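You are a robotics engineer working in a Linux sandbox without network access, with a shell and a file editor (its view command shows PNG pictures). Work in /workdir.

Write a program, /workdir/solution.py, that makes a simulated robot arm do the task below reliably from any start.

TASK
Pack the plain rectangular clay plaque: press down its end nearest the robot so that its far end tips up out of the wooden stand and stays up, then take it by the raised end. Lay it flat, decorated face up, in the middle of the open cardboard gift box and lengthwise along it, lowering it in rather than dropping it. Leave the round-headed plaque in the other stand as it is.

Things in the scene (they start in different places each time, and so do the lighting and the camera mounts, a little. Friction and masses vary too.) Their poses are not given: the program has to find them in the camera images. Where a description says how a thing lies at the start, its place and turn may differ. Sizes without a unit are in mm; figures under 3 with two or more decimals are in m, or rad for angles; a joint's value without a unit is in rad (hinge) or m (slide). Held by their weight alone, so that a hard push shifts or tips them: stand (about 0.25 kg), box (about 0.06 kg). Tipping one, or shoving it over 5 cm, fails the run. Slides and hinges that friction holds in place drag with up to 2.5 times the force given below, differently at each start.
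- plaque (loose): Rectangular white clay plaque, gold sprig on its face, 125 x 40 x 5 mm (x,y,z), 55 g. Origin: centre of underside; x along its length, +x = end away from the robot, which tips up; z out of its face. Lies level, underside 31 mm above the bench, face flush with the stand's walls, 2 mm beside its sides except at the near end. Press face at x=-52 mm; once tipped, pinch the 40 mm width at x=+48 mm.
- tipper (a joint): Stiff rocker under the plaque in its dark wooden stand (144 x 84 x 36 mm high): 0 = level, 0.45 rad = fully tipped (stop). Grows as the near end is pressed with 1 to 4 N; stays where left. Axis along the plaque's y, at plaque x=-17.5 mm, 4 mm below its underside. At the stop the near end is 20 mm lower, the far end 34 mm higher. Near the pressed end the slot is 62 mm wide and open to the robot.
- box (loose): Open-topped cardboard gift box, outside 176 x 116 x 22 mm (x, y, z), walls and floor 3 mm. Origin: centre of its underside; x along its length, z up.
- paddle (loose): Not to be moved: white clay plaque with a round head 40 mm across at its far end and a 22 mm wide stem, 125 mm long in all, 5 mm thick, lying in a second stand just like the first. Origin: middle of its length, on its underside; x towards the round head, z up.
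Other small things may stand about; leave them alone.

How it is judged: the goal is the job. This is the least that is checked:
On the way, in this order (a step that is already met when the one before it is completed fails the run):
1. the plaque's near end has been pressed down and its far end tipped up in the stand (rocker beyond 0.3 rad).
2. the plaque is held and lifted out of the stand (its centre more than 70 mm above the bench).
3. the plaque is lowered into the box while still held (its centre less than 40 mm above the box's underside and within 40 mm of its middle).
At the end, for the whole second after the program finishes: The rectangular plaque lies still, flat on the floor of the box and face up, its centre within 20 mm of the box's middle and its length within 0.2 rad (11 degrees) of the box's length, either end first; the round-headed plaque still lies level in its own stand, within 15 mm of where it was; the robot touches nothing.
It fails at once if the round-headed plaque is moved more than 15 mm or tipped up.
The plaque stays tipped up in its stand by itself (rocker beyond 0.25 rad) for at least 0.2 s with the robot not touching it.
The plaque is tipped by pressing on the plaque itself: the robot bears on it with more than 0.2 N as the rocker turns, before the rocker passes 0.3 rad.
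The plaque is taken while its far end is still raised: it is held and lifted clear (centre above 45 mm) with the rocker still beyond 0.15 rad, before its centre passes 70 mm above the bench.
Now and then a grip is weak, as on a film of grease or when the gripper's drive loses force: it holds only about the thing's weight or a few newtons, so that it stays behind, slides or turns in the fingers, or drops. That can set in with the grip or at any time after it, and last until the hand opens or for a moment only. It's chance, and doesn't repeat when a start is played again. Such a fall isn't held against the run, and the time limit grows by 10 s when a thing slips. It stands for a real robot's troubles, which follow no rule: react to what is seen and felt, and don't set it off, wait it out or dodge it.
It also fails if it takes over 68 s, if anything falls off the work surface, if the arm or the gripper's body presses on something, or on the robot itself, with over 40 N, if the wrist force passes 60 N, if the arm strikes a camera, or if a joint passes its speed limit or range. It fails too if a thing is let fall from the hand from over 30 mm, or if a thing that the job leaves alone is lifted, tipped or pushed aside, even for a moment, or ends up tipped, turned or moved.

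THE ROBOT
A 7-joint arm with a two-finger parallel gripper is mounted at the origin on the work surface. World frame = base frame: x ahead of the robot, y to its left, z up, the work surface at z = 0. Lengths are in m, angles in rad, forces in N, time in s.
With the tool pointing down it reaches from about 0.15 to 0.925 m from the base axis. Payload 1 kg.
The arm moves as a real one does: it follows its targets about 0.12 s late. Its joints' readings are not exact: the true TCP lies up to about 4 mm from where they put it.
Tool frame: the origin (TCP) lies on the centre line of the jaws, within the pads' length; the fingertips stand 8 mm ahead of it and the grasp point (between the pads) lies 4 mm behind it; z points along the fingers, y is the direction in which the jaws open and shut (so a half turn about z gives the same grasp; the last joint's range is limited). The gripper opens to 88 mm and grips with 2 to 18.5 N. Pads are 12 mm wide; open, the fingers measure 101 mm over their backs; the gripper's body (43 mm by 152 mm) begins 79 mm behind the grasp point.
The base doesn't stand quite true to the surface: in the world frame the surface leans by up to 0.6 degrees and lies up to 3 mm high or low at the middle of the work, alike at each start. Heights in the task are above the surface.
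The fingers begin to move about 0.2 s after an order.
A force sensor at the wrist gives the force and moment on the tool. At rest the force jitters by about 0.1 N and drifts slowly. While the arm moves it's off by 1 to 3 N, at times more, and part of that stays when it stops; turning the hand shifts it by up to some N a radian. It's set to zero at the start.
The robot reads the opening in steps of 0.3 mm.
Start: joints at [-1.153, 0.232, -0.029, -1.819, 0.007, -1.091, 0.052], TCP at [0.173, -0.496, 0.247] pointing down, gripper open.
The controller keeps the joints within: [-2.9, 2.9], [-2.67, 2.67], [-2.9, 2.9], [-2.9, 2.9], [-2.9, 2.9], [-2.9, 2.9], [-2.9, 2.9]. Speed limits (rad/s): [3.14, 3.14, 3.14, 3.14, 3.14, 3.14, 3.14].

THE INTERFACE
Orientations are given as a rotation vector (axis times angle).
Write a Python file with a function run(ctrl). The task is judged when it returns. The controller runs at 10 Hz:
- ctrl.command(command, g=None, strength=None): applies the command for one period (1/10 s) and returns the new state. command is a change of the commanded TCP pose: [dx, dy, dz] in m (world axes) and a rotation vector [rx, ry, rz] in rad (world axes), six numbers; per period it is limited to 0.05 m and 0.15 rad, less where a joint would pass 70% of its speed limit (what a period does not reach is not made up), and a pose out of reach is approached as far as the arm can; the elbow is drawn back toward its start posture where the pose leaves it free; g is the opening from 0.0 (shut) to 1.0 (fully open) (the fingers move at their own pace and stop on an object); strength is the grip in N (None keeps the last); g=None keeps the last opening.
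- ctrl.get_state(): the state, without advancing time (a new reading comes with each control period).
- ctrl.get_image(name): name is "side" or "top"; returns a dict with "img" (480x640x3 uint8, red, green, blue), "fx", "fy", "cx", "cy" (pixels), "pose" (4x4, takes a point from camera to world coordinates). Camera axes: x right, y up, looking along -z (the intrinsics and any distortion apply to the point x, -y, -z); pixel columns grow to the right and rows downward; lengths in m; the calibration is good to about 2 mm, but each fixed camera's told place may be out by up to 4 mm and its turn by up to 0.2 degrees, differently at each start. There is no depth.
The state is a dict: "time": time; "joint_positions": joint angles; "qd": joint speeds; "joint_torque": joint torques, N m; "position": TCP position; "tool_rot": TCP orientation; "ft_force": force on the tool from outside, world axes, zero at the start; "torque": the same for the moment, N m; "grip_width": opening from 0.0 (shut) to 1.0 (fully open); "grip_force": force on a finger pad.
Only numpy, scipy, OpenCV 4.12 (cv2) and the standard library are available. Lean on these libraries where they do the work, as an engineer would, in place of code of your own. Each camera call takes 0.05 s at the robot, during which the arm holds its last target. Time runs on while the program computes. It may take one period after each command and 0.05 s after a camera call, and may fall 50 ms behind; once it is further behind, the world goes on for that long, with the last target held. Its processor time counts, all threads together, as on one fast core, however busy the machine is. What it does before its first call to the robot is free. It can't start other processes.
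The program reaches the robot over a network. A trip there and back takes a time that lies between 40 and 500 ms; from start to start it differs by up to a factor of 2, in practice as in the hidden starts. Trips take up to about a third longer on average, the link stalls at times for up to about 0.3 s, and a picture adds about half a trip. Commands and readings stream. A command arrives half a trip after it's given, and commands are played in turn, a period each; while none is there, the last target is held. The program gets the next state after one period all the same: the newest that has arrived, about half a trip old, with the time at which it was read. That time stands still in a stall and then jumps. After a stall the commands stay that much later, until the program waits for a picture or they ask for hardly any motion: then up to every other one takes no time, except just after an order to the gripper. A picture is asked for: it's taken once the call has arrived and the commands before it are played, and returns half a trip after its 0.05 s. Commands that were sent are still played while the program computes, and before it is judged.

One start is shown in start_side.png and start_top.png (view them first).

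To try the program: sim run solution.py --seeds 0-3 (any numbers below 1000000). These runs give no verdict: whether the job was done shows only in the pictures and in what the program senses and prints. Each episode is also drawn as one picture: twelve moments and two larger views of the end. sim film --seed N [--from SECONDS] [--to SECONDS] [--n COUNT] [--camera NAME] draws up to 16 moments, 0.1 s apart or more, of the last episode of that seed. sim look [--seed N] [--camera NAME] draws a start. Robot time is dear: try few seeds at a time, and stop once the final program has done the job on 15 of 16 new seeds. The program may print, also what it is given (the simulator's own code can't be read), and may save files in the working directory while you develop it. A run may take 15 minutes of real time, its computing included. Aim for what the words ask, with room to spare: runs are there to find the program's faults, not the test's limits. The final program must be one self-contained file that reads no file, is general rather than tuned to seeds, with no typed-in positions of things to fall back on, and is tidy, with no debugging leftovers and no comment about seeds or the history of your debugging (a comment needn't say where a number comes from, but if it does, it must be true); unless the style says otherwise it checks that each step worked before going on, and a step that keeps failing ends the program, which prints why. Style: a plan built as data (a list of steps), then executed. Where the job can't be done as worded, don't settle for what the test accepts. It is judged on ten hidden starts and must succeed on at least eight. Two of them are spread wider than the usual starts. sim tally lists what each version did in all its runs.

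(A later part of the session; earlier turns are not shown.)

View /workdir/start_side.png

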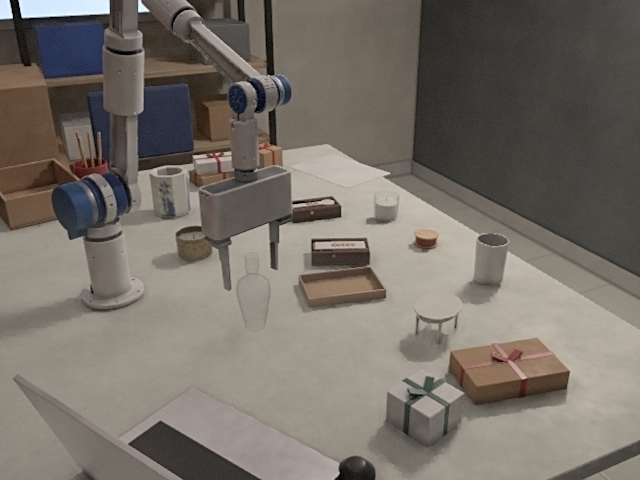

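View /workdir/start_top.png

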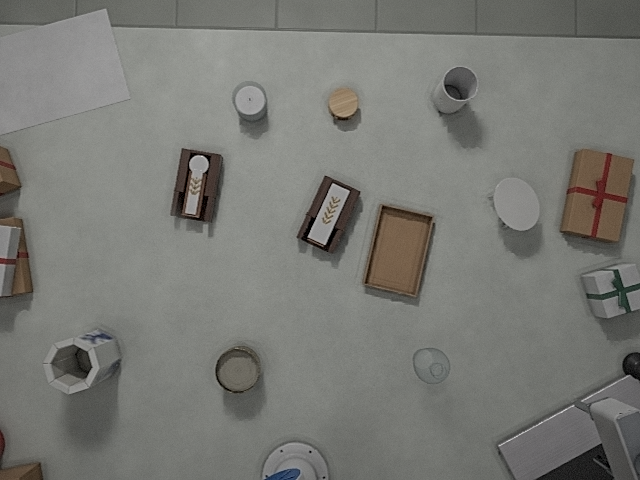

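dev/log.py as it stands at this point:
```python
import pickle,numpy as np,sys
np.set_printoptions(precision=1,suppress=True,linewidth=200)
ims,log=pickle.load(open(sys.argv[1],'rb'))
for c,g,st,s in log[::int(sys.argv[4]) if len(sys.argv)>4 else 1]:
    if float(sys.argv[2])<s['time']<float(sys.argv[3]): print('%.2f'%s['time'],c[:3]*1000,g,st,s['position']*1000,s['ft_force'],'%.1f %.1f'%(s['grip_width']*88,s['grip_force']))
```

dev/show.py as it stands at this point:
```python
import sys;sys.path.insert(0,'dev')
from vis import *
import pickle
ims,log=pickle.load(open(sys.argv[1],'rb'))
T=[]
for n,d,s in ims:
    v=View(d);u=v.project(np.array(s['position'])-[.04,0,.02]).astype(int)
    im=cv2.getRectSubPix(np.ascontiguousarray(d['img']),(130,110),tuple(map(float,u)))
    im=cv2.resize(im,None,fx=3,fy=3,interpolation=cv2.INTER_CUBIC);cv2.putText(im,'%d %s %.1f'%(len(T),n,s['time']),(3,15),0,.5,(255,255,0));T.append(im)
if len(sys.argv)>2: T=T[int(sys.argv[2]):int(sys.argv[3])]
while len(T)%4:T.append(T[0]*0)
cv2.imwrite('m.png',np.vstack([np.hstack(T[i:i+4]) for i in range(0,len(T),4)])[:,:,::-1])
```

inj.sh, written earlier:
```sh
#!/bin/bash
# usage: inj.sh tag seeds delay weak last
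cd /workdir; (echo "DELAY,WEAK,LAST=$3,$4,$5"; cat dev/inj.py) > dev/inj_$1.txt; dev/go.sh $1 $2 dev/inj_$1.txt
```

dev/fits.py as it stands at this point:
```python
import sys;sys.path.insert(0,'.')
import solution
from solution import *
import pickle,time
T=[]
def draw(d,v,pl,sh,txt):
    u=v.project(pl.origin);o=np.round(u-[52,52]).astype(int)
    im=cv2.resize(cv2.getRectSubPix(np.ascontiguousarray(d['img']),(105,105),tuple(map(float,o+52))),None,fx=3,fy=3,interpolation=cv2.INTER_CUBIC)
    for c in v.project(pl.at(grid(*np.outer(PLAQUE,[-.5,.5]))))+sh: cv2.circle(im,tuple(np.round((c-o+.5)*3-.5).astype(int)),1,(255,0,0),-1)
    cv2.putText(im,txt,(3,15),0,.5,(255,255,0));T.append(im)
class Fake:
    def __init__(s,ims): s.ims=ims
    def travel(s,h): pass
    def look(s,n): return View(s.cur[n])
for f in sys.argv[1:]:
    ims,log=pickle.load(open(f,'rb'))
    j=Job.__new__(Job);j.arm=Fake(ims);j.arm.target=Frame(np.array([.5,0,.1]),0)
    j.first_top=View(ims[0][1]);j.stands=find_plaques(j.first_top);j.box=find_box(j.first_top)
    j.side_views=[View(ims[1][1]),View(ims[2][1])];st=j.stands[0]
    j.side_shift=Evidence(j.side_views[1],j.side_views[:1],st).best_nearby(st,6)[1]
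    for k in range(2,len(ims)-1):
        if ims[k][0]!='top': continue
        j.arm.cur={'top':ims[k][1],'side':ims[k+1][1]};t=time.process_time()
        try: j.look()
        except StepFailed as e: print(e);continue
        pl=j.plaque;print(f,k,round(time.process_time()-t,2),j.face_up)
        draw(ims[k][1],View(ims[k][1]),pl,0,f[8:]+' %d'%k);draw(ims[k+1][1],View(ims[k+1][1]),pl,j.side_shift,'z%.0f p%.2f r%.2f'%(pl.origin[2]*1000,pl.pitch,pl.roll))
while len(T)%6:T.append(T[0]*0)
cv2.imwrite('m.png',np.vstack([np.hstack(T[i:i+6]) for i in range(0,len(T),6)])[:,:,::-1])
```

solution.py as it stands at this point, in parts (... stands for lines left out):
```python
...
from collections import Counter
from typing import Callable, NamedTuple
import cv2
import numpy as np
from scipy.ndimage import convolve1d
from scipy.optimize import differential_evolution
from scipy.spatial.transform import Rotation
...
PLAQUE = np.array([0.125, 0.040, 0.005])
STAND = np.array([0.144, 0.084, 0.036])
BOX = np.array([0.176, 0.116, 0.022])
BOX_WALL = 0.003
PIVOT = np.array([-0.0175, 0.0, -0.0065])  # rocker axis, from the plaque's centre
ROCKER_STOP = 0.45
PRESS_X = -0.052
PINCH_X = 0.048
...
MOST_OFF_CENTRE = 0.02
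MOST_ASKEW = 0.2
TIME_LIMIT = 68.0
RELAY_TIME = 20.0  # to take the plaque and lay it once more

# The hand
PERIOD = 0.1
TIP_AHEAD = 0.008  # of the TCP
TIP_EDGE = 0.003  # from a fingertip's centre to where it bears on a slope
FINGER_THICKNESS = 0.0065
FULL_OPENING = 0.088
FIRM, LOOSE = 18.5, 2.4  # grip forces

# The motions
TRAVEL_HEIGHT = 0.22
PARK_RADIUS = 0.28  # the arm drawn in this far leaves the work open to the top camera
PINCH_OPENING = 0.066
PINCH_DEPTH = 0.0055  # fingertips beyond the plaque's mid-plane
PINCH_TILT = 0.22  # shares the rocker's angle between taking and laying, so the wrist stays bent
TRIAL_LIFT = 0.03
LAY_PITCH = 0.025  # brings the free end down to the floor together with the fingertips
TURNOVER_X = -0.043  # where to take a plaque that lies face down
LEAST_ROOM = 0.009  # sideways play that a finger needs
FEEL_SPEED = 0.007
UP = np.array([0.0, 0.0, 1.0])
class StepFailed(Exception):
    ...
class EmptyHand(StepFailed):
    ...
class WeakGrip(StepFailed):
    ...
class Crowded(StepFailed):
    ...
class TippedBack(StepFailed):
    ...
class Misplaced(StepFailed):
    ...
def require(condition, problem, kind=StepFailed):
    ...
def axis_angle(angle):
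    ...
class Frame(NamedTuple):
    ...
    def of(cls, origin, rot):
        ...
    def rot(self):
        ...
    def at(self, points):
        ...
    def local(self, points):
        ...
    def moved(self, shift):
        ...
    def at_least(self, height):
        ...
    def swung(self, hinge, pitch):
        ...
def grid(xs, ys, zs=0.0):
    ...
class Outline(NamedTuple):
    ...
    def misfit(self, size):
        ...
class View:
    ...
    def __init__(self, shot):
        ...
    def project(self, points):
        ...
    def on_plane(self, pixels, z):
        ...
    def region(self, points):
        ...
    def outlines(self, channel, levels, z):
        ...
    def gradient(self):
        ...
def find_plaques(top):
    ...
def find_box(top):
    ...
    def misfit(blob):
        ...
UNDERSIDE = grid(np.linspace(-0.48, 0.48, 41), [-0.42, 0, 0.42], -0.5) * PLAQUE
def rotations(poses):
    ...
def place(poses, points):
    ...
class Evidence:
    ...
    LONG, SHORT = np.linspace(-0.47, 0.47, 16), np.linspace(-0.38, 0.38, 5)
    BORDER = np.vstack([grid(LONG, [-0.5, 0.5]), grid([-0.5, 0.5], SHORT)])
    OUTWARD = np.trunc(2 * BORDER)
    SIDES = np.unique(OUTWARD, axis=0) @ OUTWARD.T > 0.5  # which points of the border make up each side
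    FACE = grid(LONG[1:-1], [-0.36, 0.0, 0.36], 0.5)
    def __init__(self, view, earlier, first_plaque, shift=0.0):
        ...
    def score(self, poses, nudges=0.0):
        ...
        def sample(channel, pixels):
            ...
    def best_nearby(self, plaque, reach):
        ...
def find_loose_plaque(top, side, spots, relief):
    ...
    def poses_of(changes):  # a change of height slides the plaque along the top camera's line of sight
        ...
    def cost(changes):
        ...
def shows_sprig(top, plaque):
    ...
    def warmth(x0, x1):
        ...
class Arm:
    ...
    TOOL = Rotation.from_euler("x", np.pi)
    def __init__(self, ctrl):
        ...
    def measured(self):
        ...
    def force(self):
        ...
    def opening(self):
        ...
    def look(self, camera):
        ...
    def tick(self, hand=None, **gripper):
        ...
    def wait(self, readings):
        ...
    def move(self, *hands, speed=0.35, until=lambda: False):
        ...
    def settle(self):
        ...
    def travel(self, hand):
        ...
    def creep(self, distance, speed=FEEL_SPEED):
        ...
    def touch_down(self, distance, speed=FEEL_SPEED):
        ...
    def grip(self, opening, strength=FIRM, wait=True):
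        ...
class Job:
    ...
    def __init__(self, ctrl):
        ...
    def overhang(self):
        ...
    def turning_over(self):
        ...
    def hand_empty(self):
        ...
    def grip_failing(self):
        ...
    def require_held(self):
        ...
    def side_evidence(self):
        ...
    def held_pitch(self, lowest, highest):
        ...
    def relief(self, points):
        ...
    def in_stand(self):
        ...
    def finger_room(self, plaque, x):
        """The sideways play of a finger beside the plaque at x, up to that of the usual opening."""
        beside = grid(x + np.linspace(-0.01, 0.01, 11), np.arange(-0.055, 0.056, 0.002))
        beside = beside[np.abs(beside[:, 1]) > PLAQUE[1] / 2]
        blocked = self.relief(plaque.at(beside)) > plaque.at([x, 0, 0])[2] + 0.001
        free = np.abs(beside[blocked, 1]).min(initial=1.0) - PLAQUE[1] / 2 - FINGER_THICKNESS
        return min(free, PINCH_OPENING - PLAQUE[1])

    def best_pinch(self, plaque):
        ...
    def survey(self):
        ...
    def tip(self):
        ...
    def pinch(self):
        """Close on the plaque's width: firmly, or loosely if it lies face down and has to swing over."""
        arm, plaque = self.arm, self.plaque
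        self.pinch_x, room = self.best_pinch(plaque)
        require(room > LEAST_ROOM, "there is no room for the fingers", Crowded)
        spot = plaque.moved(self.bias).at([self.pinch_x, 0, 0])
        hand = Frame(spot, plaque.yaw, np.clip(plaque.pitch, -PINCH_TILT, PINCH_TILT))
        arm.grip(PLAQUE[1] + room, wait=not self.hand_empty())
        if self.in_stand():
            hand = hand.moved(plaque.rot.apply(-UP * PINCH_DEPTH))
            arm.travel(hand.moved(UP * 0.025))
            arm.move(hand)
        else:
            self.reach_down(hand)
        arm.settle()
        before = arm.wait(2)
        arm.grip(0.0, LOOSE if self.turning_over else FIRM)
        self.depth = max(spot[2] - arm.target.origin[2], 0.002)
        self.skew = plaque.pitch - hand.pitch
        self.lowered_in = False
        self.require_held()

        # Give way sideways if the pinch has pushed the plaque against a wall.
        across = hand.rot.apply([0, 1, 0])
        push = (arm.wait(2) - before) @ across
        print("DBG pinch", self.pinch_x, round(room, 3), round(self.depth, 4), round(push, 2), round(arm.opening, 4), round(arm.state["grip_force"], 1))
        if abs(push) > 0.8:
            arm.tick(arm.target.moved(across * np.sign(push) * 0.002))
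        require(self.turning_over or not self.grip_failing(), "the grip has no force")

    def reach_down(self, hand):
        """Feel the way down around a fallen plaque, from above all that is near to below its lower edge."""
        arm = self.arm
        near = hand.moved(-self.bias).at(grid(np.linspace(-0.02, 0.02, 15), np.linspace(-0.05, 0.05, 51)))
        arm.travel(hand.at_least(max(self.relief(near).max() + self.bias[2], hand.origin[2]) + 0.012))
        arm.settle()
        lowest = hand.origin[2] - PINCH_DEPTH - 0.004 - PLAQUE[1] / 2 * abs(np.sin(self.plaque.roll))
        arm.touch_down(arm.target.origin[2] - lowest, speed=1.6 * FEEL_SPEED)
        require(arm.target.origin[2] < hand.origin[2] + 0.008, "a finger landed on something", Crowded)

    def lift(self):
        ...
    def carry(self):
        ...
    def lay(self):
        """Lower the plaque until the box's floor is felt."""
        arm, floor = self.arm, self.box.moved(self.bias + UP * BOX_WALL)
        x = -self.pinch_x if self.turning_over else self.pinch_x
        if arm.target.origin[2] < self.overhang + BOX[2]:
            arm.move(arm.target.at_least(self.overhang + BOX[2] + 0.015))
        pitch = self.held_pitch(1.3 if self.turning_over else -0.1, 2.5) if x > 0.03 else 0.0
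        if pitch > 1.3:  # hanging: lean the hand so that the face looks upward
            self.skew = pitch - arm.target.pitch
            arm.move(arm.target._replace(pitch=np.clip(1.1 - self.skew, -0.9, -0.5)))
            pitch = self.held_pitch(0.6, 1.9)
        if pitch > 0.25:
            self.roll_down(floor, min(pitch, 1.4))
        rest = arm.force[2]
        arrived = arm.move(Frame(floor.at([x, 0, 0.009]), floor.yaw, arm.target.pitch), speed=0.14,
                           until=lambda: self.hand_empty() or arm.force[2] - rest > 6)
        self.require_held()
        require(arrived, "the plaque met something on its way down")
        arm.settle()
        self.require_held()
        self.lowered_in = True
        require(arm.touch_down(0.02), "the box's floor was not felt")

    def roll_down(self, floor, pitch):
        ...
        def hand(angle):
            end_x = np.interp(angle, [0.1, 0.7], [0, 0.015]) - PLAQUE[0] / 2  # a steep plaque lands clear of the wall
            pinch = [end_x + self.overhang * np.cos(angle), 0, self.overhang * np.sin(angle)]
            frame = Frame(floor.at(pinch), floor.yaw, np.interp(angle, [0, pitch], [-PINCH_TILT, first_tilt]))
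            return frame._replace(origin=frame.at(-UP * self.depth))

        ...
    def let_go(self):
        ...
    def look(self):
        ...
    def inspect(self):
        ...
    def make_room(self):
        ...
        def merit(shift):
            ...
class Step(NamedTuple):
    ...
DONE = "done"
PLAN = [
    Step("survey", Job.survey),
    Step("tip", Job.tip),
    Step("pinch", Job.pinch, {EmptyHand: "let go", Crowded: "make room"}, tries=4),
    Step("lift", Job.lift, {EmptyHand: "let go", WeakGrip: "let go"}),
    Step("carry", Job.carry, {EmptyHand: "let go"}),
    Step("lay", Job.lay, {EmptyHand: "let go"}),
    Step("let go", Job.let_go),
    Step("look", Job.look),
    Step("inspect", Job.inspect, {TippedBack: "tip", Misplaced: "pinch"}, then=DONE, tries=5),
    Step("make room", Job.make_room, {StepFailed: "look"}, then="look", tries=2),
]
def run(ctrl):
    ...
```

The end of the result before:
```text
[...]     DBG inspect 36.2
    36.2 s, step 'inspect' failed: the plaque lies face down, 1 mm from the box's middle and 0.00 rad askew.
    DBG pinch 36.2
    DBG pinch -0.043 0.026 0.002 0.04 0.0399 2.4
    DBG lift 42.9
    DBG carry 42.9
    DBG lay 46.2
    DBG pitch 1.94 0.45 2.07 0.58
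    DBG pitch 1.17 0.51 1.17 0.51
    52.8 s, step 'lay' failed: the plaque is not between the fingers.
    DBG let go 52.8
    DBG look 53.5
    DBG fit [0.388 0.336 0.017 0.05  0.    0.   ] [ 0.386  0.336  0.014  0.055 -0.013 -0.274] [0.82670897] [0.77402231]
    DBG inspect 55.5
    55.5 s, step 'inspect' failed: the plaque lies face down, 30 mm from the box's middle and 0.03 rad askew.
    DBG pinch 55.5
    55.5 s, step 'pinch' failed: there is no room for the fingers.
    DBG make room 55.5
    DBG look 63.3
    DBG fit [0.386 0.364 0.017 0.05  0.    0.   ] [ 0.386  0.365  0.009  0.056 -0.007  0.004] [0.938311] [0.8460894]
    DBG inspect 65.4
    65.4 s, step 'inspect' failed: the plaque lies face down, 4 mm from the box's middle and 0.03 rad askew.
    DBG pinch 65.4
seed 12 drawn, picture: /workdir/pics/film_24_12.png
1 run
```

```bash
cd /workdir; sim film --seed 12 --from 42.8 --to 53 --n 16 --camera side; python3 -c "
import cv2,numpy as np,glob,os
f=max(glob.glob('pics/part_*_12.png'),key=os.path.getmtime)
a=cv2.imread(f);print(a.shape)
T=[cv2.resize(a[r*225+35:r*225+115,c*300+70:c*300+150],None,fx=4,fy=4,interpolation=cv2.INTER_CUBIC) for r in range(4) for c in range(4)]
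cv2.imwrite('z.png',np.vstack([np.hstack(T[i:i+4]) for i in range(0,16,4)]))"
```

View /workdir/z.png

```text
picture: /workdir/pics/part_5_12.png
(900, 1200, 3)
```

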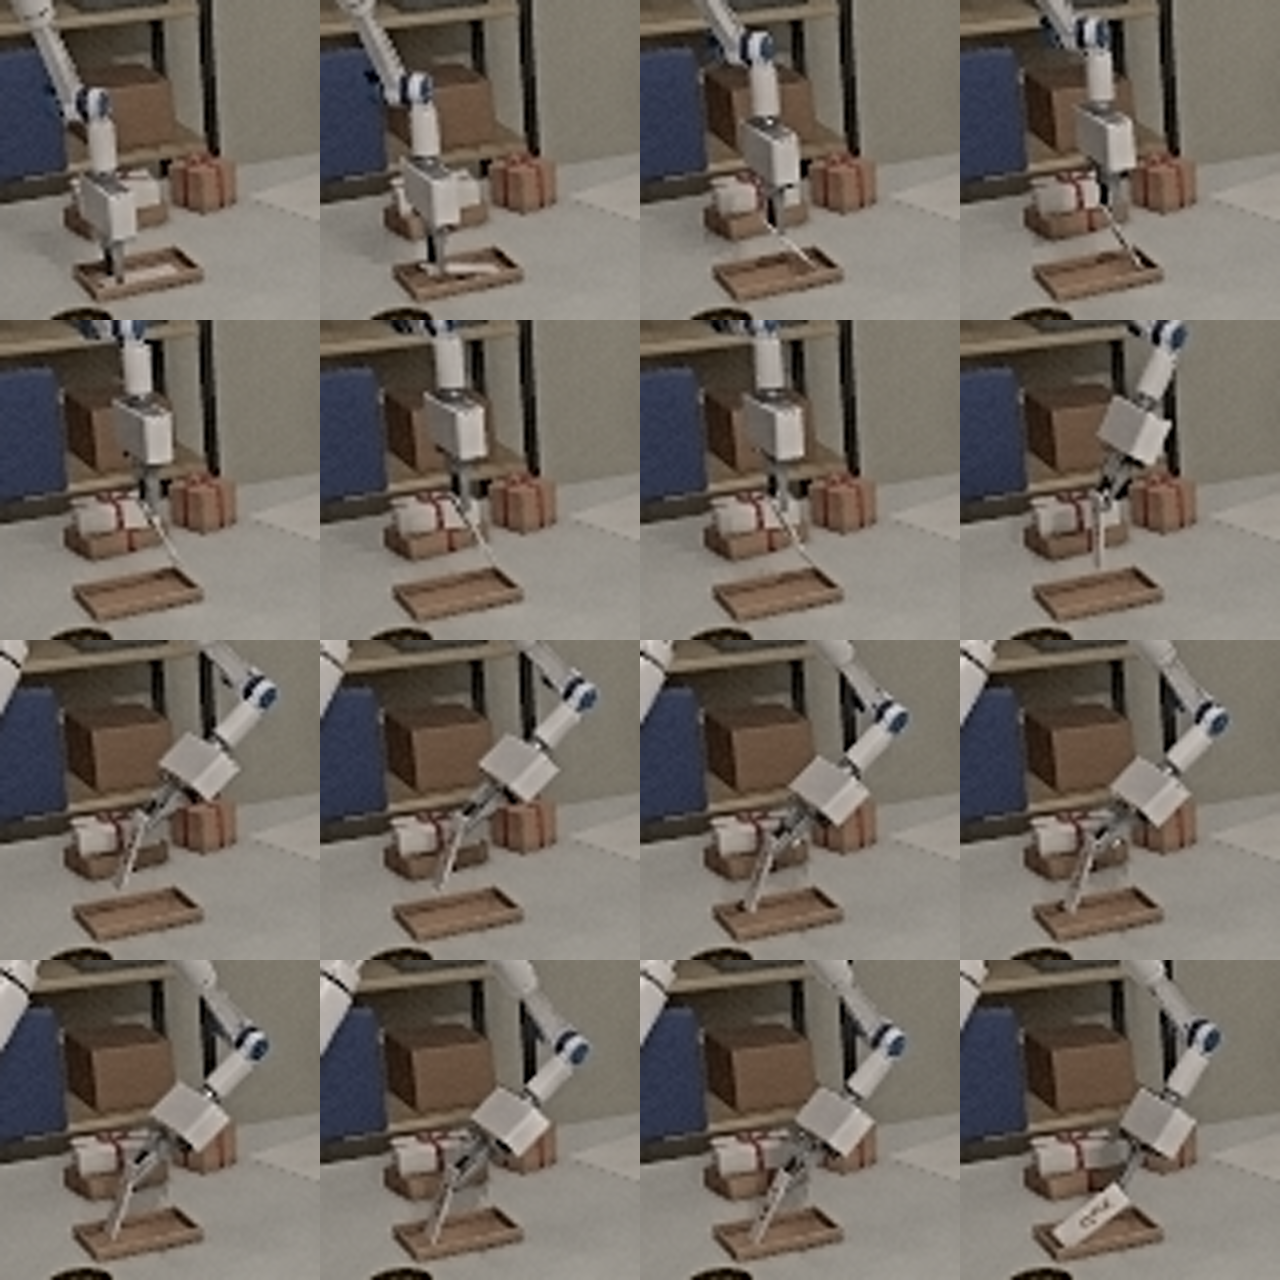

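```bash
cd /workdir; python3 - <<'E'
s=open('solution.py').read()
def rep(a,b):
    global s
    assert s.count(a)==1,(s.count(a),a)
    s=s.replace(a,b)
rep('''        hand = Frame(spot, plaque.yaw, np.clip(plaque.pitch, -PINCH_TILT, PINCH_TILT))
''','''        hand = Frame(spot, plaque.yaw, np.clip(plaque.pitch, -PINCH_TILT, PINCH_TILT))
        if self.turning_over:  # leaning so, the pads cover more of the plaque as it swings
            hand = hand._replace(pitch=-PINCH_TILT)
''')
rep("np.clip(1.1 - self.skew, -0.9, -0.5)","np.clip(1.1 - self.skew, -1.0, -0.5)")
rep("FIRM, LOOSE = 18.5, 2.4","FIRM, LOOSE = 18.5, 2.2")
open('solution.py','w').write(s)
E
dev/inj.sh s 8 2.7 2 99 0.1 & dev/inj.sh t 14 3.4 2 99 0.15 & dev/inj.sh u 5 3.0 2 99 0.1; wait
```

```text
seed 8: ran (57.41 s, 1.96 s of it while the program computed)
  peaks (forces smoothed over 0.04 s; joint_speed as a share of its limit): {'wrist_N': 10.84, 'joint_speed': 0.42}
  printed:
    DBG survey 0.0
    DBG tip 0.0
    DBG shift 0.79 [-2.  3.]
    DBG tipped 0.85 0.4
    DBG tip [0.0152 0.0021 0.0005] [4.  7.2]
    DBG pinch 9.8
    DBG pinch 0.048 0.026 0.005 0.47 0.0396 18.4
    DBG lift 13.2
    DBG pitch 0.45 0.7 0.49 0.71
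    DBG carry 14.3
    INJECT 15.6 [0.536 0.32  0.166]
    16.3 s, step 'carry' failed: the plaque is not between the fingers.
    DBG let go 16.3
    DBG look 17.0
    DBG fit [0.549 0.164 0.017 0.45  0.    0.   ] [ 0.549  0.166  0.004  0.5   -0.001 -0.115] [0.49644328] [0.27587352]
    DBG inspect 18.6
    18.6 s, step 'inspect' failed: the plaque lies face down, 312 mm from the box's middle and 0.62 rad askew.
    DBG pinch 18.6
    DBG pinch -0.043 0.026 0.002 0.1 0.0399 2.2
    DBG lift 25.3
    DBG carry 25.3
    DBG lay 29.5
    DBG pitch 1.94 0.31 1.94 0.31
    DBG pitch 1.16 0.23 1.3 0.41
    35.9 s, step 'lay' failed: the plaque is not between the fingers.
    DBG let go 35.9
    DBG look 36.6
    DBG fit [ 0.44  -0.166  0.017 -1.05   0.     0.   ] [ 0.442 -0.165  0.021 -1.04   0.188 -0.105] [0.83321736] [0.81672287]
    DBG inspect 38.5
    38.5 s, step 'inspect' failed: the plaque lies face up, 36 mm from the box's middle and 0.92 rad askew.
    DBG pinch 38.5
    DBG pinch 0.015 0.026 0.0126 -0.4 0.0372 18.7
    DBG lift 46.1
    DBG carry 46.1
    DBG lay 48.6
    DBG let go 52.7
    DBG look 53.2
    DBG fit [ 0.452 -0.135  0.017 -0.05   0.     0.   ] [ 0.454 -0.136  0.009 -0.092 -0.002 -0.052] [0.88097404] [0.83179592]
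    DBG inspect 55.1
    Packed: the plaque lies face up, 10 mm from the box's middle and 0.02 rad askew.
    rec 448516
seed 8 drawn, picture: /workdir/pics/film_26_8.png
1 run
seed 14: ran (68.77 s, 3.1 s of it while the program computed)
  peaks (forces smoothed over 0.04 s; joint_speed as a share of its limit): {'wrist_N': 12.04, 'joint_speed': 0.4}
  printed:
    DBG survey 0.0
    DBG tip 0.0
    DBG shift 0.87 [-0.5  2.5]
    DBG tipped 0.81 0.38
    DBG tip [ 0.0156  0.0029 -0.0012] [2.2 5.2]
    DBG pinch 9.6
    DBG pinch 0.048 0.026 0.005 -0.08 0.0396 18.5
    DBG lift 13.0
    DBG pitch 0.45 0.69 0.49 0.7
    DBG carry 14.1
    INJECT 16.1 [ 0.609 -0.047  0.166]
    16.8 s, step 'carry' failed: the plaque is not between the fingers.
    DBG let go 16.8
    DBG look 17.5
    DBG fit [ 0.525  0.146  0.017 -0.45   0.     0.   ] [ 0.525  0.147  0.008 -0.383  0.071  0.067] [0.3331597] [0.33822768]
    DBG inspect 19.2
    19.2 s, step 'inspect' failed: the plaque lies face down, 171 mm from the box's middle and 0.17 rad askew.
    DBG pinch 19.2
    DBG pinch -0.043 0.026 0.002 -0.33 0.0399 2.2
    DBG lift 25.7
    DBG carry 25.7
    DBG lay 29.5
    DBG pitch 1.94 0.54 1.86 0.57
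    DBG pitch 1.16 0.33 1.44 0.51
    35.9 s, step 'lay' failed: the plaque is not between the fingers.
    DBG let go 35.9
    DBG look 36.5
    DBG fit [ 0.477  0.282  0.017 -0.75   0.     0.   ] [ 0.476  0.281  0.023 -0.764  0.11  -0.267] [0.86778208] [0.79024444]
    DBG inspect 38.5
    38.5 s, step 'inspect' failed: the plaque lies face up, 28 mm from the box's middle and 0.55 rad askew.
    DBG pinch 38.5
    45.0 s, step 'pinch' failed: the plaque is not between the fingers.
    DBG let go 45.0
    DBG look 45.8
    DBG fit [ 0.48   0.287  0.017 -0.65   0.     0.   ] [ 0.48   0.286  0.021 -0.705  0.09  -0.293] [0.88935063] [0.79876493]
    DBG inspect 48.0
    48.0 s, step 'inspect' failed: the plaque lies face up, 25 mm from the box's middle and 0.49 rad askew.
    DBG pinch 48.0
    54.5 s, step 'pinch' failed: the plaque is not between the fingers.
    DBG let go 54.5
    DBG look 55.2
    DBG fit [ 0.484  0.288  0.017 -0.65   0.     0.   ] [ 0.484  0.29   0.021 -0.635  0.076 -0.233] [0.88851665] [0.77140989]
    DBG inspect 57.4
    57.4 s, step 'inspect' failed: the plaque lies face up, 23 mm from the box's middle and 0.42 rad askew.
    DBG pinch 57.4
    63.7 s, step 'pinch' failed: the plaque is not between the fingers.
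    DBG let go 63.7
    DBG look 64.4
    DBG fit [ 0.488  0.29   0.017 -0.55   0.     0.   ] [ 0.486  0.292  0.013 -0.599  0.052 -0.167] [0.9050882] [0.80401583]
    DBG inspect 66.6
    66.6 s, step 'inspect' failed: the plaque lies face up, 22 mm from the box's middle and 0.38 rad askew.
    Giving up: step 'inspect' failed 5 times.
    rec 447961
seed 14 drawn, picture: /workdir/pics/film_27_14.png
1 run
seed 5: ran (66.81 s, 2.98 s of it while the program computed)
  peaks (forces smoothed over 0.04 s; joint_speed as a share of its limit): {'wrist_N': 13.73, 'joint_speed': 0.42}
  printed:
    DBG survey 0.0
    DBG tip 0.0
    DBG shift 0.85 [-1.  -0.5]
    DBG tipped 0.7 0.21
    DBG tip [ 0.0158  0.0033 -0.001 ] [3. 8.]
    DBG pinch 9.1
    DBG pinch 0.048 0.026 0.005 -0.1 0.0396 18.5
    DBG lift 12.6
    DBG pitch 0.45 0.52 0.56 0.6
    DBG carry 13.7
    INJECT 15.3 [ 0.492 -0.153  0.167]
    DBG lay 15.9
    DBG pitch 0.02 0.16 0.39 0.17
    16.4 s, step 'lay' failed: the plaque is not between the fingers.
    DBG let go 16.4
    DBG look 17.1
    DBG fit [ 0.545 -0.355  0.017 -0.95   0.     0.   ] [ 0.545 -0.351  0.023 -0.976  0.281 -0.06 ] [0.77386896] [0.69673371]
    DBG inspect 18.9
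    18.9 s, step 'inspect' failed: the plaque lies face up, 76 mm from the box's middle and 0.84 rad askew.
    DBG pinch 18.9
    25.8 s, step 'pinch' failed: the plaque is not between the fingers.
    DBG let go 25.8
    DBG look 26.4
    DBG fit [ 0.568 -0.336  0.017 -0.85   0.     0.   ] [ 0.567 -0.335  0.022 -0.893  0.276 -0.015] [0.7652668] [0.67895343]
    DBG inspect 28.7
    28.7 s, step 'inspect' failed: the plaque lies face up, 75 mm from the box's middle and 0.98 rad askew.
    DBG pinch 28.7
    35.6 s, step 'pinch' failed: the plaque is not between the fingers.
    DBG let go 35.6
    DBG look 36.2
    DBG fit [ 0.544 -0.352  0.017 -0.85   0.     0.   ] [ 0.544 -0.35   0.021 -0.817  0.245 -0.061] [0.78976614] [0.70864311]
    DBG inspect 38.5
    38.5 s, step 'inspect' failed: the plaque lies face up, 67 mm from the box's middle and 0.73 rad askew.
    DBG pinch 38.5
    45.3 s, step 'pinch' failed: the plaque is not between the fingers.
    DBG let go 45.3
    DBG look 46.0
    DBG fit [ 0.544 -0.352  0.017 -0.85   0.     0.   ] [ 0.544 -0.35   0.021 -0.82   0.243 -0.064] [0.79070916] [0.70590588]
    DBG inspect 48.3
    48.3 s, step 'inspect' failed: the plaque lies face up, 67 mm from the box's middle and 0.74 rad askew.
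    DBG pinch 48.3
    DBG pinch 0.015 0.026 0.0032 0.74 0.0389 19.2
    DBG lift 55.5
    DBG carry 55.5
    DBG lay 57.8
    DBG let go 61.7
    DBG look 62.3
    DBG fit [ 0.485 -0.31   0.017 -0.05   0.     0.   ] [ 0.485 -0.314  0.008 -0.058 -0.006 -0.077] [0.88957092] [0.8593719]
    DBG inspect 64.5
    Packed: the plaque lies face up, 4 mm from the box's middle and 0.08 rad askew.
    rec 426482
seed 5 drawn, picture: /workdir/pics/film_25_5.png
1 run
```

```bash
cd /workdir; python3 dev/log.py dev/rec/s_448516.pkl 34.2 36; echo; python3 dev/log.py dev/rec/t_447961.pkl 34.5 36; echo;python3 dev/log.py dev/rec/t_447961.pkl 43 45.2 2; echo; python3 dev/log.py dev/rec/u_426482.pkl 23.8 26 2; python3 dev/fits.py dev/rec/t_447961.pkl dev/rec/u_426482.pkl >/dev/null; cp m.png z.png; python3 dev/show.py dev/rec/s_448516.pkl 7 9
```

View /workdir/z.png

View /workdir/m.png

```text
34.24 [ 0.   0.  -1.2] None None [ 440.8 -128.7  118.5] [ 1.1 -0.  -1.2] 37.6 18.4
34.34 [ 0.   0.  -1.2] None None [ 440.8 -128.7  117.3] [ 1.3 -0.  -1.1] 37.6 18.4
34.44 [ 0.   0.  -1.2] None None [ 440.8 -128.7  116.1] [ 1.2  0.1 -1. ] 37.6 18.4
34.54 [ 0.   0.  -1.2] None None [ 440.8 -128.7  114.9] [ 1.   0.2 -1. ] 37.6 18.4
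34.64 [ 0.   0.  -1.2] None None [ 440.8 -128.7  113.7] [ 1.3  0.2 -1.2] 37.6 18.4
34.74 [ 0.   0.  -1.2] None None [ 440.8 -128.7  112.5] [ 1.   0.1 -1.1] 37.6 18.4
34.84 [ 0.   0.  -1.2] None None [ 440.8 -128.7  111.3] [ 1.   0.2 -1. ] 37.6 18.4
34.94 [ 3.4 -0.4 -0.9] None None [ 440.8 -128.7  110.1] [ 1.2  0.1 -1.4] 37.6 18.4
35.04 [ 3.4 -0.4 -1.1] None None [ 441.3 -128.7  108.9] [1.9 0.2 1.7] 37.6 18.4
35.14 [ 3.4 -0.4 -1.2] None None [ 443.4 -128.9  108.1] [2.6 0.3 5.1] 37.6 18.4
35.24 [ 3.3 -0.4  0. ] None None [ 446.9 -129.4  107.4] [2.7 0.6 6. ] 37.6 18.4
35.34 [ 3.3 -0.4  0.2] None None [ 450.4 -129.9  106.5] [2.  0.7 5.8] 37.6 18.4
35.44 [ 3.2 -0.4  0.1] None None [ 453.8 -130.3  105.7] [ 2.6 -0.3  3.5] 37.6 18.4
35.54 [ 3.1 -0.4 -1. ] None None [ 457.3 -130.9  105. ] [ 1.5 -0.2 -0.4] 37.6 18.4
35.64 [ 3.1 -0.4 -1.8] None None [ 460.5 -131.3  104.8] [ 1.2 -0.3 -0.6] 37.6 18.4
35.74 [ 3.  -0.4 -1.9] None None [ 463.7 -131.7  104.2] [ 0.8 -0.1 -0.6] 37.6 18.4
35.84 [ 2.9 -0.4 -2. ] None None [ 466.8 -132.1  102.9] [ 1.5 -0.3  0. ] 37.6 18.4
35.94 [ 2.9 -0.4 -2.1] None None [ 470.  -132.4  101.1] [ 1.5 -0.4 -1.1] 10.6 1.2

34.55 [ 0.   0.  -1.2] None None [448.4 314.4 114. ] [-0.1 -0.1 -0.5] 36.9 18.5
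34.65 [ 0.   0.  -1.2] None None [448.4 314.4 113.1] [ 0.4 -0.   1.9] 36.9 18.5
34.75 [ 0.   0.  -1.2] None None [448.3 314.5 112.9] [ 1.  -0.6  5.1] 36.9 18.5
34.85 [ 3.5 -0.8  0.6] None None [448.3 314.6 112.7] [ 1.4 -0.8  8.6] 36.9 18.5
34.95 [ 3.5 -0.8  1.3] None None [449.1 314.5 112.4] [ 1.6 -0.9 12.4] 36.9 18.5
35.05 [ 3.4 -0.8  1.2] None None [452.2 313.9 112.1] [ 1.2 -0.3  8.5] 36.9 18.5
35.15 [ 3.4 -0.7  1. ] None None [455.5 312.8 111.8] [ 0.4 -0.5  4.6] 36.9 18.4
35.25 [ 3.3 -0.7 -0.1] None None [458.6 311.8 111.4] [0.6 0.4 0.3] 36.9 18.4
35.35 [ 3.3 -0.7 -1.2] None None [461.5 310.8 111.5] [-0.2  0.2 -0.8] 37.2 18.4
35.45 [ 3.2 -0.7 -1.3] None None [465.1 310.3 111.7] [-0.3 -0.4 -0.4] 37.2 18.4
35.55 [ 3.2 -0.7 -1.5] None None [468.7 309.7 111.1] [-0.2  0.1  0.2] 37.2 18.4
35.65 [ 3.1 -0.7 -1.6] None None [472.1 309.  110.2] [ 0.3 -0.2  0.8] 37.2 18.4
35.75 [ 3.1 -0.7 -1.7] None None [475.5 308.3 109. ] [-0.4 -0.2  1.3] 37.2 18.4
35.85 [ 3.  -0.7 -1.8] None None [479.  307.9 107.5] [-0.1  0.4  0.2] 11.6 0.2
35.95 [0. 0. 0.] 0.6590909090909091 18.5 [482.5 307.3 105.9] [-0.2 -0.4 -0.1] 1.7 4.9

43.15 [ 0.   0.  -1.1] None None [478.1 282.2  35.4] [-0.1  0.1 -0.1] 65.8 0.0
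43.35 [ 0.   0.  -1.1] None None [478.1 282.2  33.2] [ 0.  -0.1 -0.1] 65.8 0.0
43.55 [ 0.   0.  -1.1] None None [478.1 282.2  31. ] [ 0.2 -0.   0.2] 65.8 0.0
43.75 [0.  0.  5.3] None None [478.3 282.3  29.8] [-2.2 -0.4  8.3] 66.2 4.2
43.95 [0. 0. 0.] None None [478.  282.2  30.9] [ 0.   0.  -0.3] 65.8 0.0
44.15 [0. 0. 0.] None None [477.9 282.   31.9] [ 0.1 -0.  -0. ] 65.8 0.0
44.35 [0. 0. 0.] None None [478.2 282.3  32. ] [-0.   0.1  0. ] 65.8 0.0
44.55 [0. 0. 0.] None None [478.2 282.3  31.6] [ 0.  -0.  -0.1] 65.8 0.0
44.75 [0. 0. 0.] None None [478.1 282.2  31.3] [ 0.   0.1 -0. ] 50.2 0.0
44.95 [0. 0. 0.] None None [478.1 282.2  31.2] [-0.1  0.1  0.1] 13.3 0.0
45.15 [0. 0. 0.] 0.6590909090909091 18.5 [478.1 282.3  31.2] [ 0.2 -0.1 -0.2] 0.3 0.0

23.98 [ 0.   0.  -1.1] None None [ 547.5 -350.2   31.1] [-0.3 -0.1 -0.1] 65.8 0.0
24.18 [ 0.   0.  -1.1] None None [ 547.6 -350.3   28.9] [-0.5 -0.1  0.8] 65.8 0.3
24.38 [0.  0.  5.7] None None [ 548.2 -350.6   27.6] [-1.4  0.8  4.4] 65.8 1.8
24.57 [0. 0. 0.] None None [ 547.4 -350.1   28.4] [ 0.2 -0.2  0.1] 65.8 0.2
24.77 [0. 0. 0.] None None [ 546.8 -349.9   29.4] [ 0.1 -0.  -0.2] 65.8 0.0
24.98 [0. 0. 0.] None None [ 547.2 -350.1   29.4] [-0.1 -0.2 -0.2] 65.8 0.0
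25.18 [0. 0. 0.] None None [ 547.4 -350.2   29.4] [-0.  -0.1 -0.3] 65.8 0.0
25.38 [0. 0. 0.] None None [ 547.7 -350.1   29.4] [0.3 0.3 0.1] 53.2 0.2
25.57 [0. 0. 0.] None None [ 547.  -352.    30.8] [-4.1 -0.  10.4] 18.6 18.2
25.77 [0. 0. 0.] None None [ 546.9 -352.2   31. ] [-3.8  0.7  9.7] 17.3 18.0
25.98 [0. 0. 0.] None None [ 546.9 -352.3   31. ] [-3.8  1.   9.4] 17.3 18.0
```

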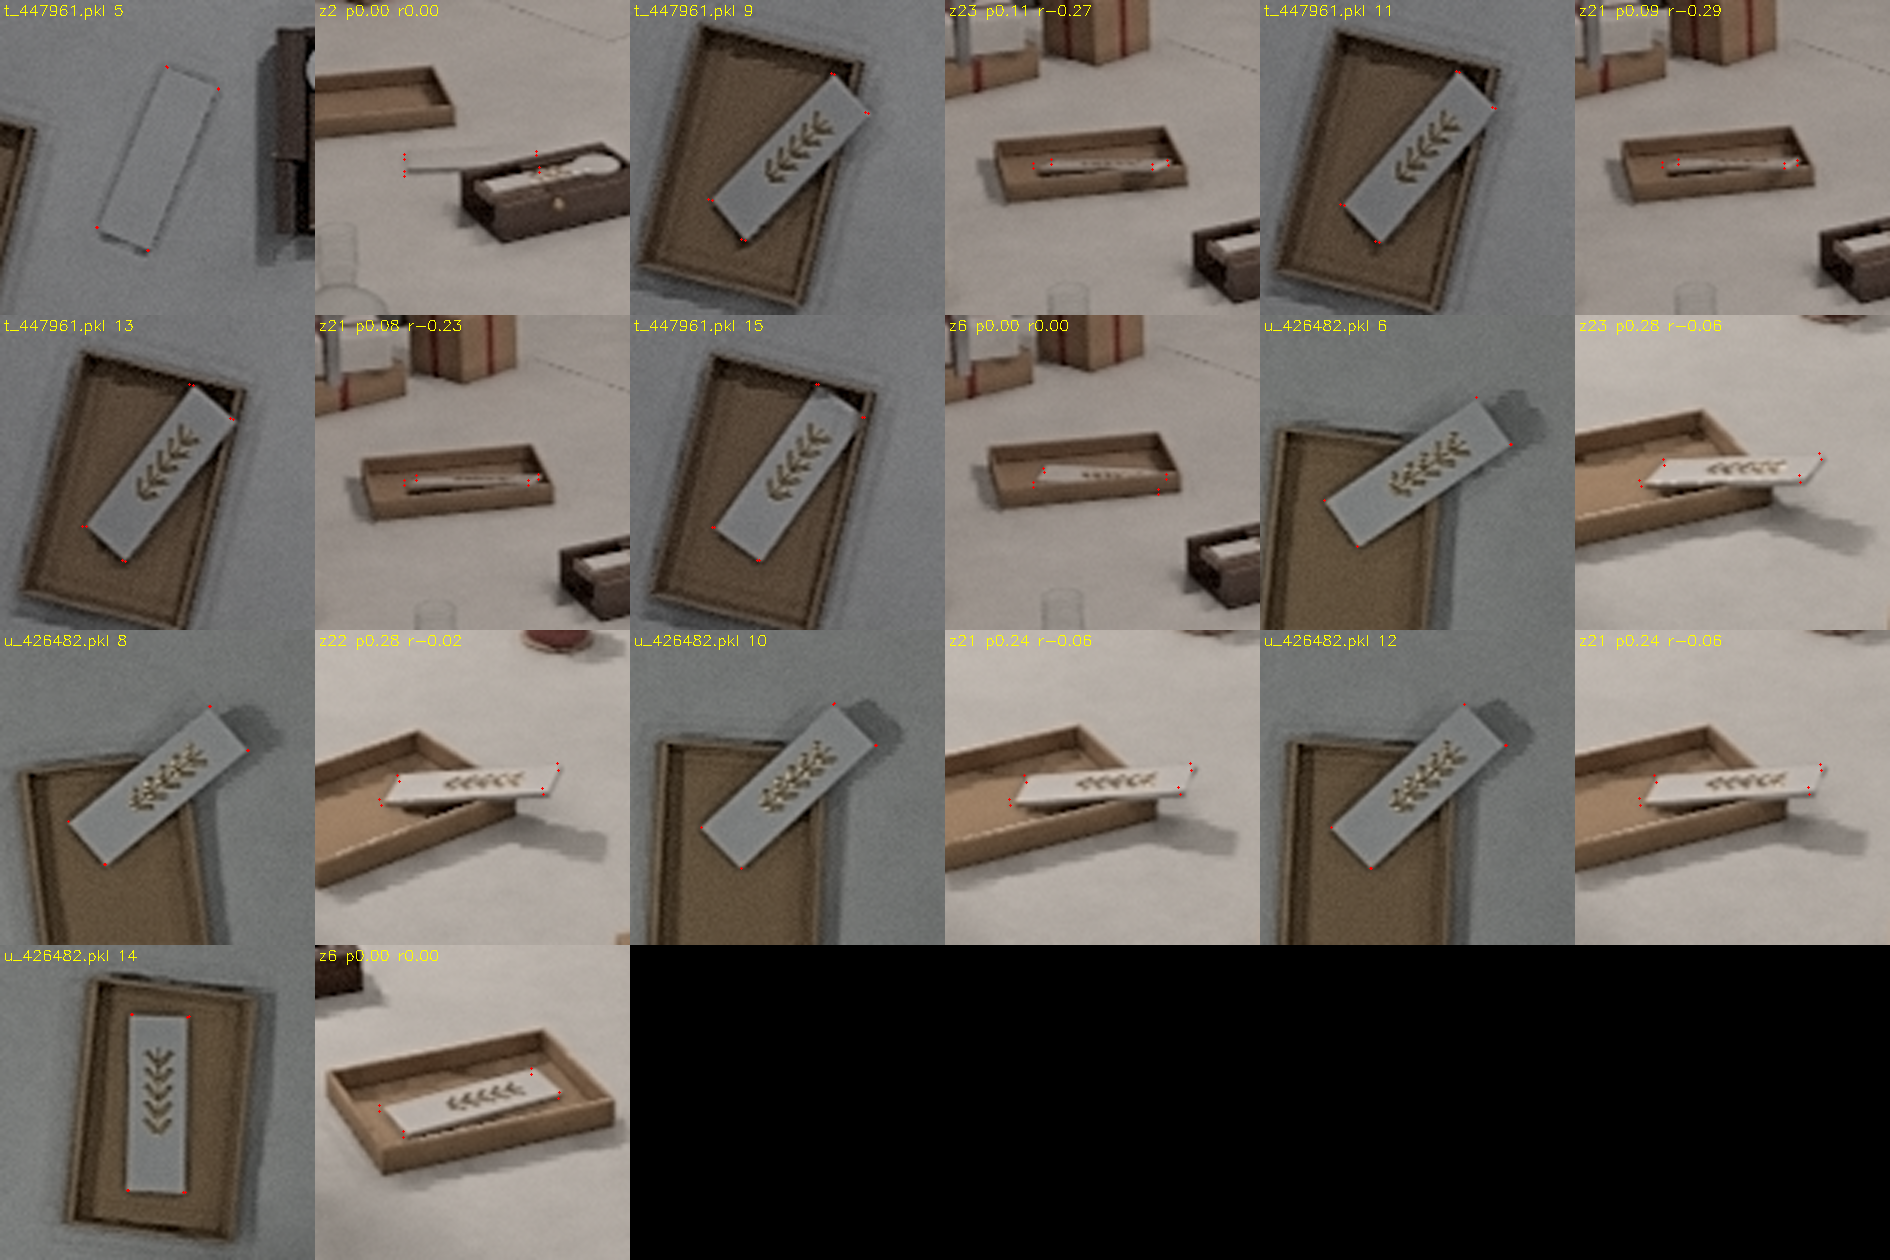

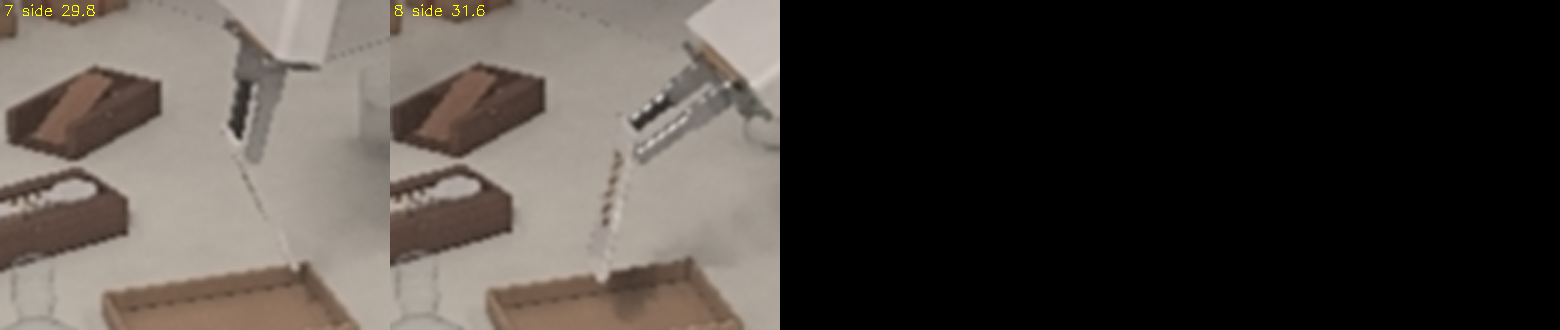

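```bash
cd /workdir; python3 - <<'E'
s=open('solution.py').read()
def rep(a,b):
    global s
    assert s.count(a)==1,(s.count(a),a)
    s=s.replace(a,b)
rep('''leaning so, the pads cover more of the plaque as it swings
            hand = hand._replace(pitch=-PINCH_TILT)''','''leaning so, the pads line up with the plaque once it hangs
            hand = hand._replace(pitch=PINCH_TILT)''')
rep("[-PINCH_TILT, first_tilt]","[max(first_tilt, -0.4), first_tilt]")
rep('''        blocked = self.relief(plaque.at(beside)) > plaque.at([x, 0, 0])[2] + 0.001
''','''        lower_edge = plaque.at(grid(x, [-PLAQUE[1] / 2, PLAQUE[1] / 2]))[:, 2].min()
        support = self.relief(plaque.at(UNDERSIDE))
        tips = support[0] + 0.001 if np.ptp(support) == 0 else max(lower_edge - 0.008, BOX_WALL + 0.001)
        blocked = self.relief(plaque.at(beside)) > tips
''')
rep("hand.origin[2] + 0.008, \"a finger","hand.origin[2] + 0.004, \"a finger")
open('solution.py','w').write(s)
E
cat >> dev/fits.py <<'E'
E
sed -i 's/pl=j.plaque;/pl=j.plaque;print("   pinch",np.round(j.best_pinch(pl),3));/' dev/fits.py; python3 dev/fits.py dev/rec/[tughn]_*.pkl | grep -v DBG | paste - -
dev/inj.sh v 8 2.7 2 99 0.1 & dev/inj.sh w 14 3.4 2 99 0.15 & dev/inj.sh x 5 3.0 2 99 0.1; wait
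```

```text
   pinch [-0.043  0.026]	dev/rec/g_414890.pkl 7 0.74 False
   pinch [0.032 0.026]	dev/rec/g_414890.pkl 9 0.71 True
   pinch [0.032 0.026]	dev/rec/g_414890.pkl 11 0.69 True
   pinch [0.032 0.026]	dev/rec/g_414890.pkl 13 0.73 True
   pinch [0.    0.026]	dev/rec/h_454530.pkl 5 0.69 True
   pinch [0.    0.024]	dev/rec/h_454530.pkl 7 0.66 True
   pinch [0.    0.024]	dev/rec/h_454530.pkl 9 0.65 True
   pinch [0.    0.024]	dev/rec/h_454530.pkl 11 0.65 True
   pinch [0.    0.026]	dev/rec/n_424524.pkl 5 0.7 True
   pinch [0.    0.026]	dev/rec/n_424524.pkl 7 0.66 True
   pinch [-0.043  0.026]	dev/rec/t_447961.pkl 5 0.85 False
   pinch [0.048 0.021]	dev/rec/t_447961.pkl 9 0.69 True
   pinch [-0.015  0.02 ]	dev/rec/t_447961.pkl 11 0.67 True
   pinch [-0.015  0.022]	dev/rec/t_447961.pkl 13 0.72 True
   pinch [-0.015  0.024]	dev/rec/t_447961.pkl 15 0.66 True
   pinch [0.032 0.026]	dev/rec/u_426482.pkl 6 0.71 True
   pinch [0.032 0.026]	dev/rec/u_426482.pkl 8 0.71 True
   pinch [0.032 0.026]	dev/rec/u_426482.pkl 10 0.69 True
   pinch [0.032 0.026]	dev/rec/u_426482.pkl 12 0.69 True
   pinch [0.    0.026]	dev/rec/u_426482.pkl 14 0.65 True
seed 5: ran (38.8 s, 1.41 s of it while the program computed)
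  peaks (forces smoothed over 0.04 s; joint_speed as a share of its limit): {'wrist_N': 18.53, 'joint_speed': 0.42}
  printed:
    DBG survey 0.0
    DBG tip 0.0
    DBG shift 0.85 [-1.  -0.5]
    DBG tipped 0.7 0.21
    DBG tip [ 0.0157  0.0031 -0.0012] [ 3.1 10. ]
    DBG pinch 9.2
    DBG pinch 0.048 0.026 0.005 -0.22 0.0396 18.5
    DBG lift 12.7
    DBG pitch 0.45 0.54 0.45 0.54
    DBG carry 13.8
    INJECT 15.4 [ 0.492 -0.153  0.166]
    DBG lay 16.0
    DBG pitch 0.02 0.16 0.18 0.17
    16.5 s, step 'lay' failed: the plaque is not between the fingers.
    DBG let go 16.5
    DBG look 17.2
    DBG fit [ 0.542 -0.356  0.017 -1.25   0.     0.   ] [ 0.539 -0.354  0.022 -1.293  0.248 -0.113] [0.76862955] [0.7459386]
    DBG inspect 19.0
    19.0 s, step 'inspect' failed: the plaque lies face up, 74 mm from the box's middle and 1.16 rad askew.
    DBG pinch 19.0
    DBG pinch 0.048 0.026 0.0126 0.04 0.0392 18.5
    DBG lift 26.6
    DBG carry 26.6
    DBG lay 29.3
    DBG pitch 0.02 0.48 0.04 0.49
    DBG let go 33.9
    DBG look 34.4
    DBG fit [ 0.486 -0.301  0.017 -0.15   0.     0.   ] [ 0.489 -0.303  0.007 -0.135  0.001 -0.102] [0.89484923] [0.86581218]
    DBG inspect 36.6
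    Packed: the plaque lies face up, 3 mm from the box's middle and 0.00 rad askew.
    rec 426482
seed 5 drawn, picture: /workdir/pics/film_30_5.png
1 run
seed 8: ran (51.97 s, 2.42 s of it while the program computed)
  peaks (forces smoothed over 0.04 s; joint_speed as a share of its limit): {'wrist_N': 20.39, 'joint_speed': 0.42}
  printed:
    DBG survey 0.0
    DBG tip 0.0
    DBG shift 0.79 [-2.  3.]
    DBG tipped 0.85 0.4
    DBG tip [0.0152 0.0021 0.0005] [4.  7.4]
    DBG pinch 9.9
    DBG pinch 0.048 0.026 0.005 0.52 0.0396 18.4
    DBG lift 13.2
    DBG pitch 0.45 0.7 0.49 0.71
    DBG carry 14.4
    INJECT 15.7 [0.536 0.32  0.166]
    16.4 s, step 'carry' failed: the plaque is not between the fingers.
    DBG let go 16.4
    DBG look 17.1
    DBG fit [0.545 0.165 0.017 0.55  0.    0.   ] [ 0.55   0.168  0.005  0.504 -0.    -0.131] [0.47737059] [0.27824944]
    DBG inspect 18.7
    18.7 s, step 'inspect' failed: the plaque lies face down, 315 mm from the box's middle and 0.63 rad askew.
    DBG pinch 18.7
    DBG pinch -0.043 0.026 0.002 -0.11 0.0399 2.2
    DBG lift 25.3
    DBG carry 25.3
    DBG lay 29.6
    DBG pitch 1.94 0.24 2.07 0.33
    DBG pitch 1.1 0.34 1.23 0.35
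    35.8 s, step 'lay' failed: the plaque is not between the fingers.
    DBG let go 35.8
    DBG look 36.5
    DBG fit [ 0.429 -0.161  0.017 -0.15   0.     0.   ] [ 0.431 -0.161  0.013 -0.11   0.004 -0.407] [0.92215306] [0.83024847]
    DBG inspect 38.2
    38.2 s, step 'inspect' failed: the plaque lies face down, 39 mm from the box's middle and 0.01 rad askew.
    DBG pinch 38.2
    38.2 s, step 'pinch' failed: there is no room for the fingers.
    DBG make room 38.2
    DBG look 46.2
    DBG fit [ 0.426 -0.188  0.017 -0.05   0.     0.   ] [ 0.428 -0.189  0.013 -0.087 -0.015 -0.37 ] [0.88249256] [0.75207072]
    DBG inspect 48.1
    48.1 s, step 'inspect' failed: the plaque lies face down, 39 mm from the box's middle and 0.01 rad askew.
    DBG pinch 48.1
    48.1 s, step 'pinch' failed: there is no room for the fingers.
    DBG make room 48.1
    48.1 s, step 'make room' failed: the box might be dragged too far.
    DBG look 48.1
    DBG fit [ 0.426 -0.188  0.017 -0.05   0.     0.   ] [ 0.428 -0.189  0.013 -0.084 -0.02  -0.375] [0.8800145] [0.75223395]
    DBG inspect 49.8
    49.8 s, step 'inspect' failed: the plaque lies face down, 39 mm from the box's middle and 0.02 rad askew.
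    DBG pinch 49.8
    49.8 s, step 'pinch' failed: there is no room for the fingers.
    DBG make room 49.8
    49.8 s, step 'make room' failed: the box might be dragged too far.
    Giving up: step 'make room' failed 2 times.
    rec 448516
seed 8 drawn, picture: /workdir/pics/film_28_8.png
1 run
seed 14: ran (66.07 s, 2.33 s of it while the program computed)
  peaks (forces smoothed over 0.04 s; joint_speed as a share of its limit): {'wrist_N': 17.41, 'joint_speed': 0.39}
  printed:
    DBG survey 0.0
    DBG tip 0.0
    DBG shift 0.87 [-0.5  2.5]
    DBG tipped 0.81 0.38
    DBG tip [ 0.0156  0.0029 -0.0012] [2. 5.]
    DBG pinch 9.5
    DBG pinch 0.048 0.026 0.005 -0.23 0.0396 18.5
    DBG lift 12.9
    DBG pitch 0.45 0.69 0.56 0.7
    DBG carry 14.0
    INJECT 16.0 [ 0.609 -0.047  0.166]
    16.7 s, step 'carry' failed: the plaque is not between the fingers.
    DBG let go 16.7
    DBG look 17.4
    DBG fit [ 0.501  0.143  0.017 -0.35   0.     0.   ] [ 0.504  0.144  0.007 -0.381  0.064  0.053] [0.33360263] [0.33485921]
    DBG inspect 19.1
    19.1 s, step 'inspect' failed: the plaque lies face down, 167 mm from the box's middle and 0.17 rad askew.
    DBG pinch 19.1
    DBG pinch -0.043 0.026 0.002 -0.17 0.0399 2.2
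    DBG lift 25.8
    DBG carry 25.8
    26.4 s, step 'carry' failed: the plaque is not between the fingers.
    DBG let go 26.4
    DBG look 27.1
    DBG fit [ 0.506  0.141  0.017 -0.35   0.     0.   ] [ 0.504  0.143  0.008 -0.346  0.07   0.054] [0.34235053] [0.32384695]
    DBG inspect 29.1
    29.1 s, step 'inspect' failed: the plaque lies face down, 168 mm from the box's middle and 0.13 rad askew.
    DBG pinch 29.1
    DBG pinch -0.043 0.026 0.002 -0.09 0.0399 2.2
    DBG lift 35.4
    DBG carry 35.4
    DBG lay 39.2
    DBG pitch 1.94 0.43 2.0 0.47
    DBG pitch 1.1 0.25 1.37 0.43
    45.8 s, step 'lay' failed: the plaque is not between the fingers.
    DBG let go 45.8
    DBG look 46.5
    DBG fit [ 0.456  0.301  0.017 -0.45   0.     0.   ] [ 0.456  0.302  0.013 -0.422  0.037 -0.132] [0.91903312] [0.83920006]
    DBG inspect 48.4
    48.4 s, step 'inspect' failed: the plaque lies face up, 15 mm from the box's middle and 0.20 rad askew.
    DBG pinch 48.4
    DBG pinch 0.0 0.02 0.002 -0.08 0.0389 18.5
    DBG lift 56.3
    DBG carry 56.3
    DBG lay 58.0
    DBG let go 61.3
    DBG look 61.8
    DBG fit [ 0.471  0.305  0.017 -0.25   0.     0.   ] [ 0.471  0.309  0.011 -0.208  0.004  0.   ] [0.89271979] [0.85600718]
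    DBG inspect 63.9
    Packed: the plaque lies face up, 3 mm from the box's middle and 0.01 rad askew.
    rec 447961
seed 14 drawn, picture: /workdir/pics/film_29_14.png
1 run
```

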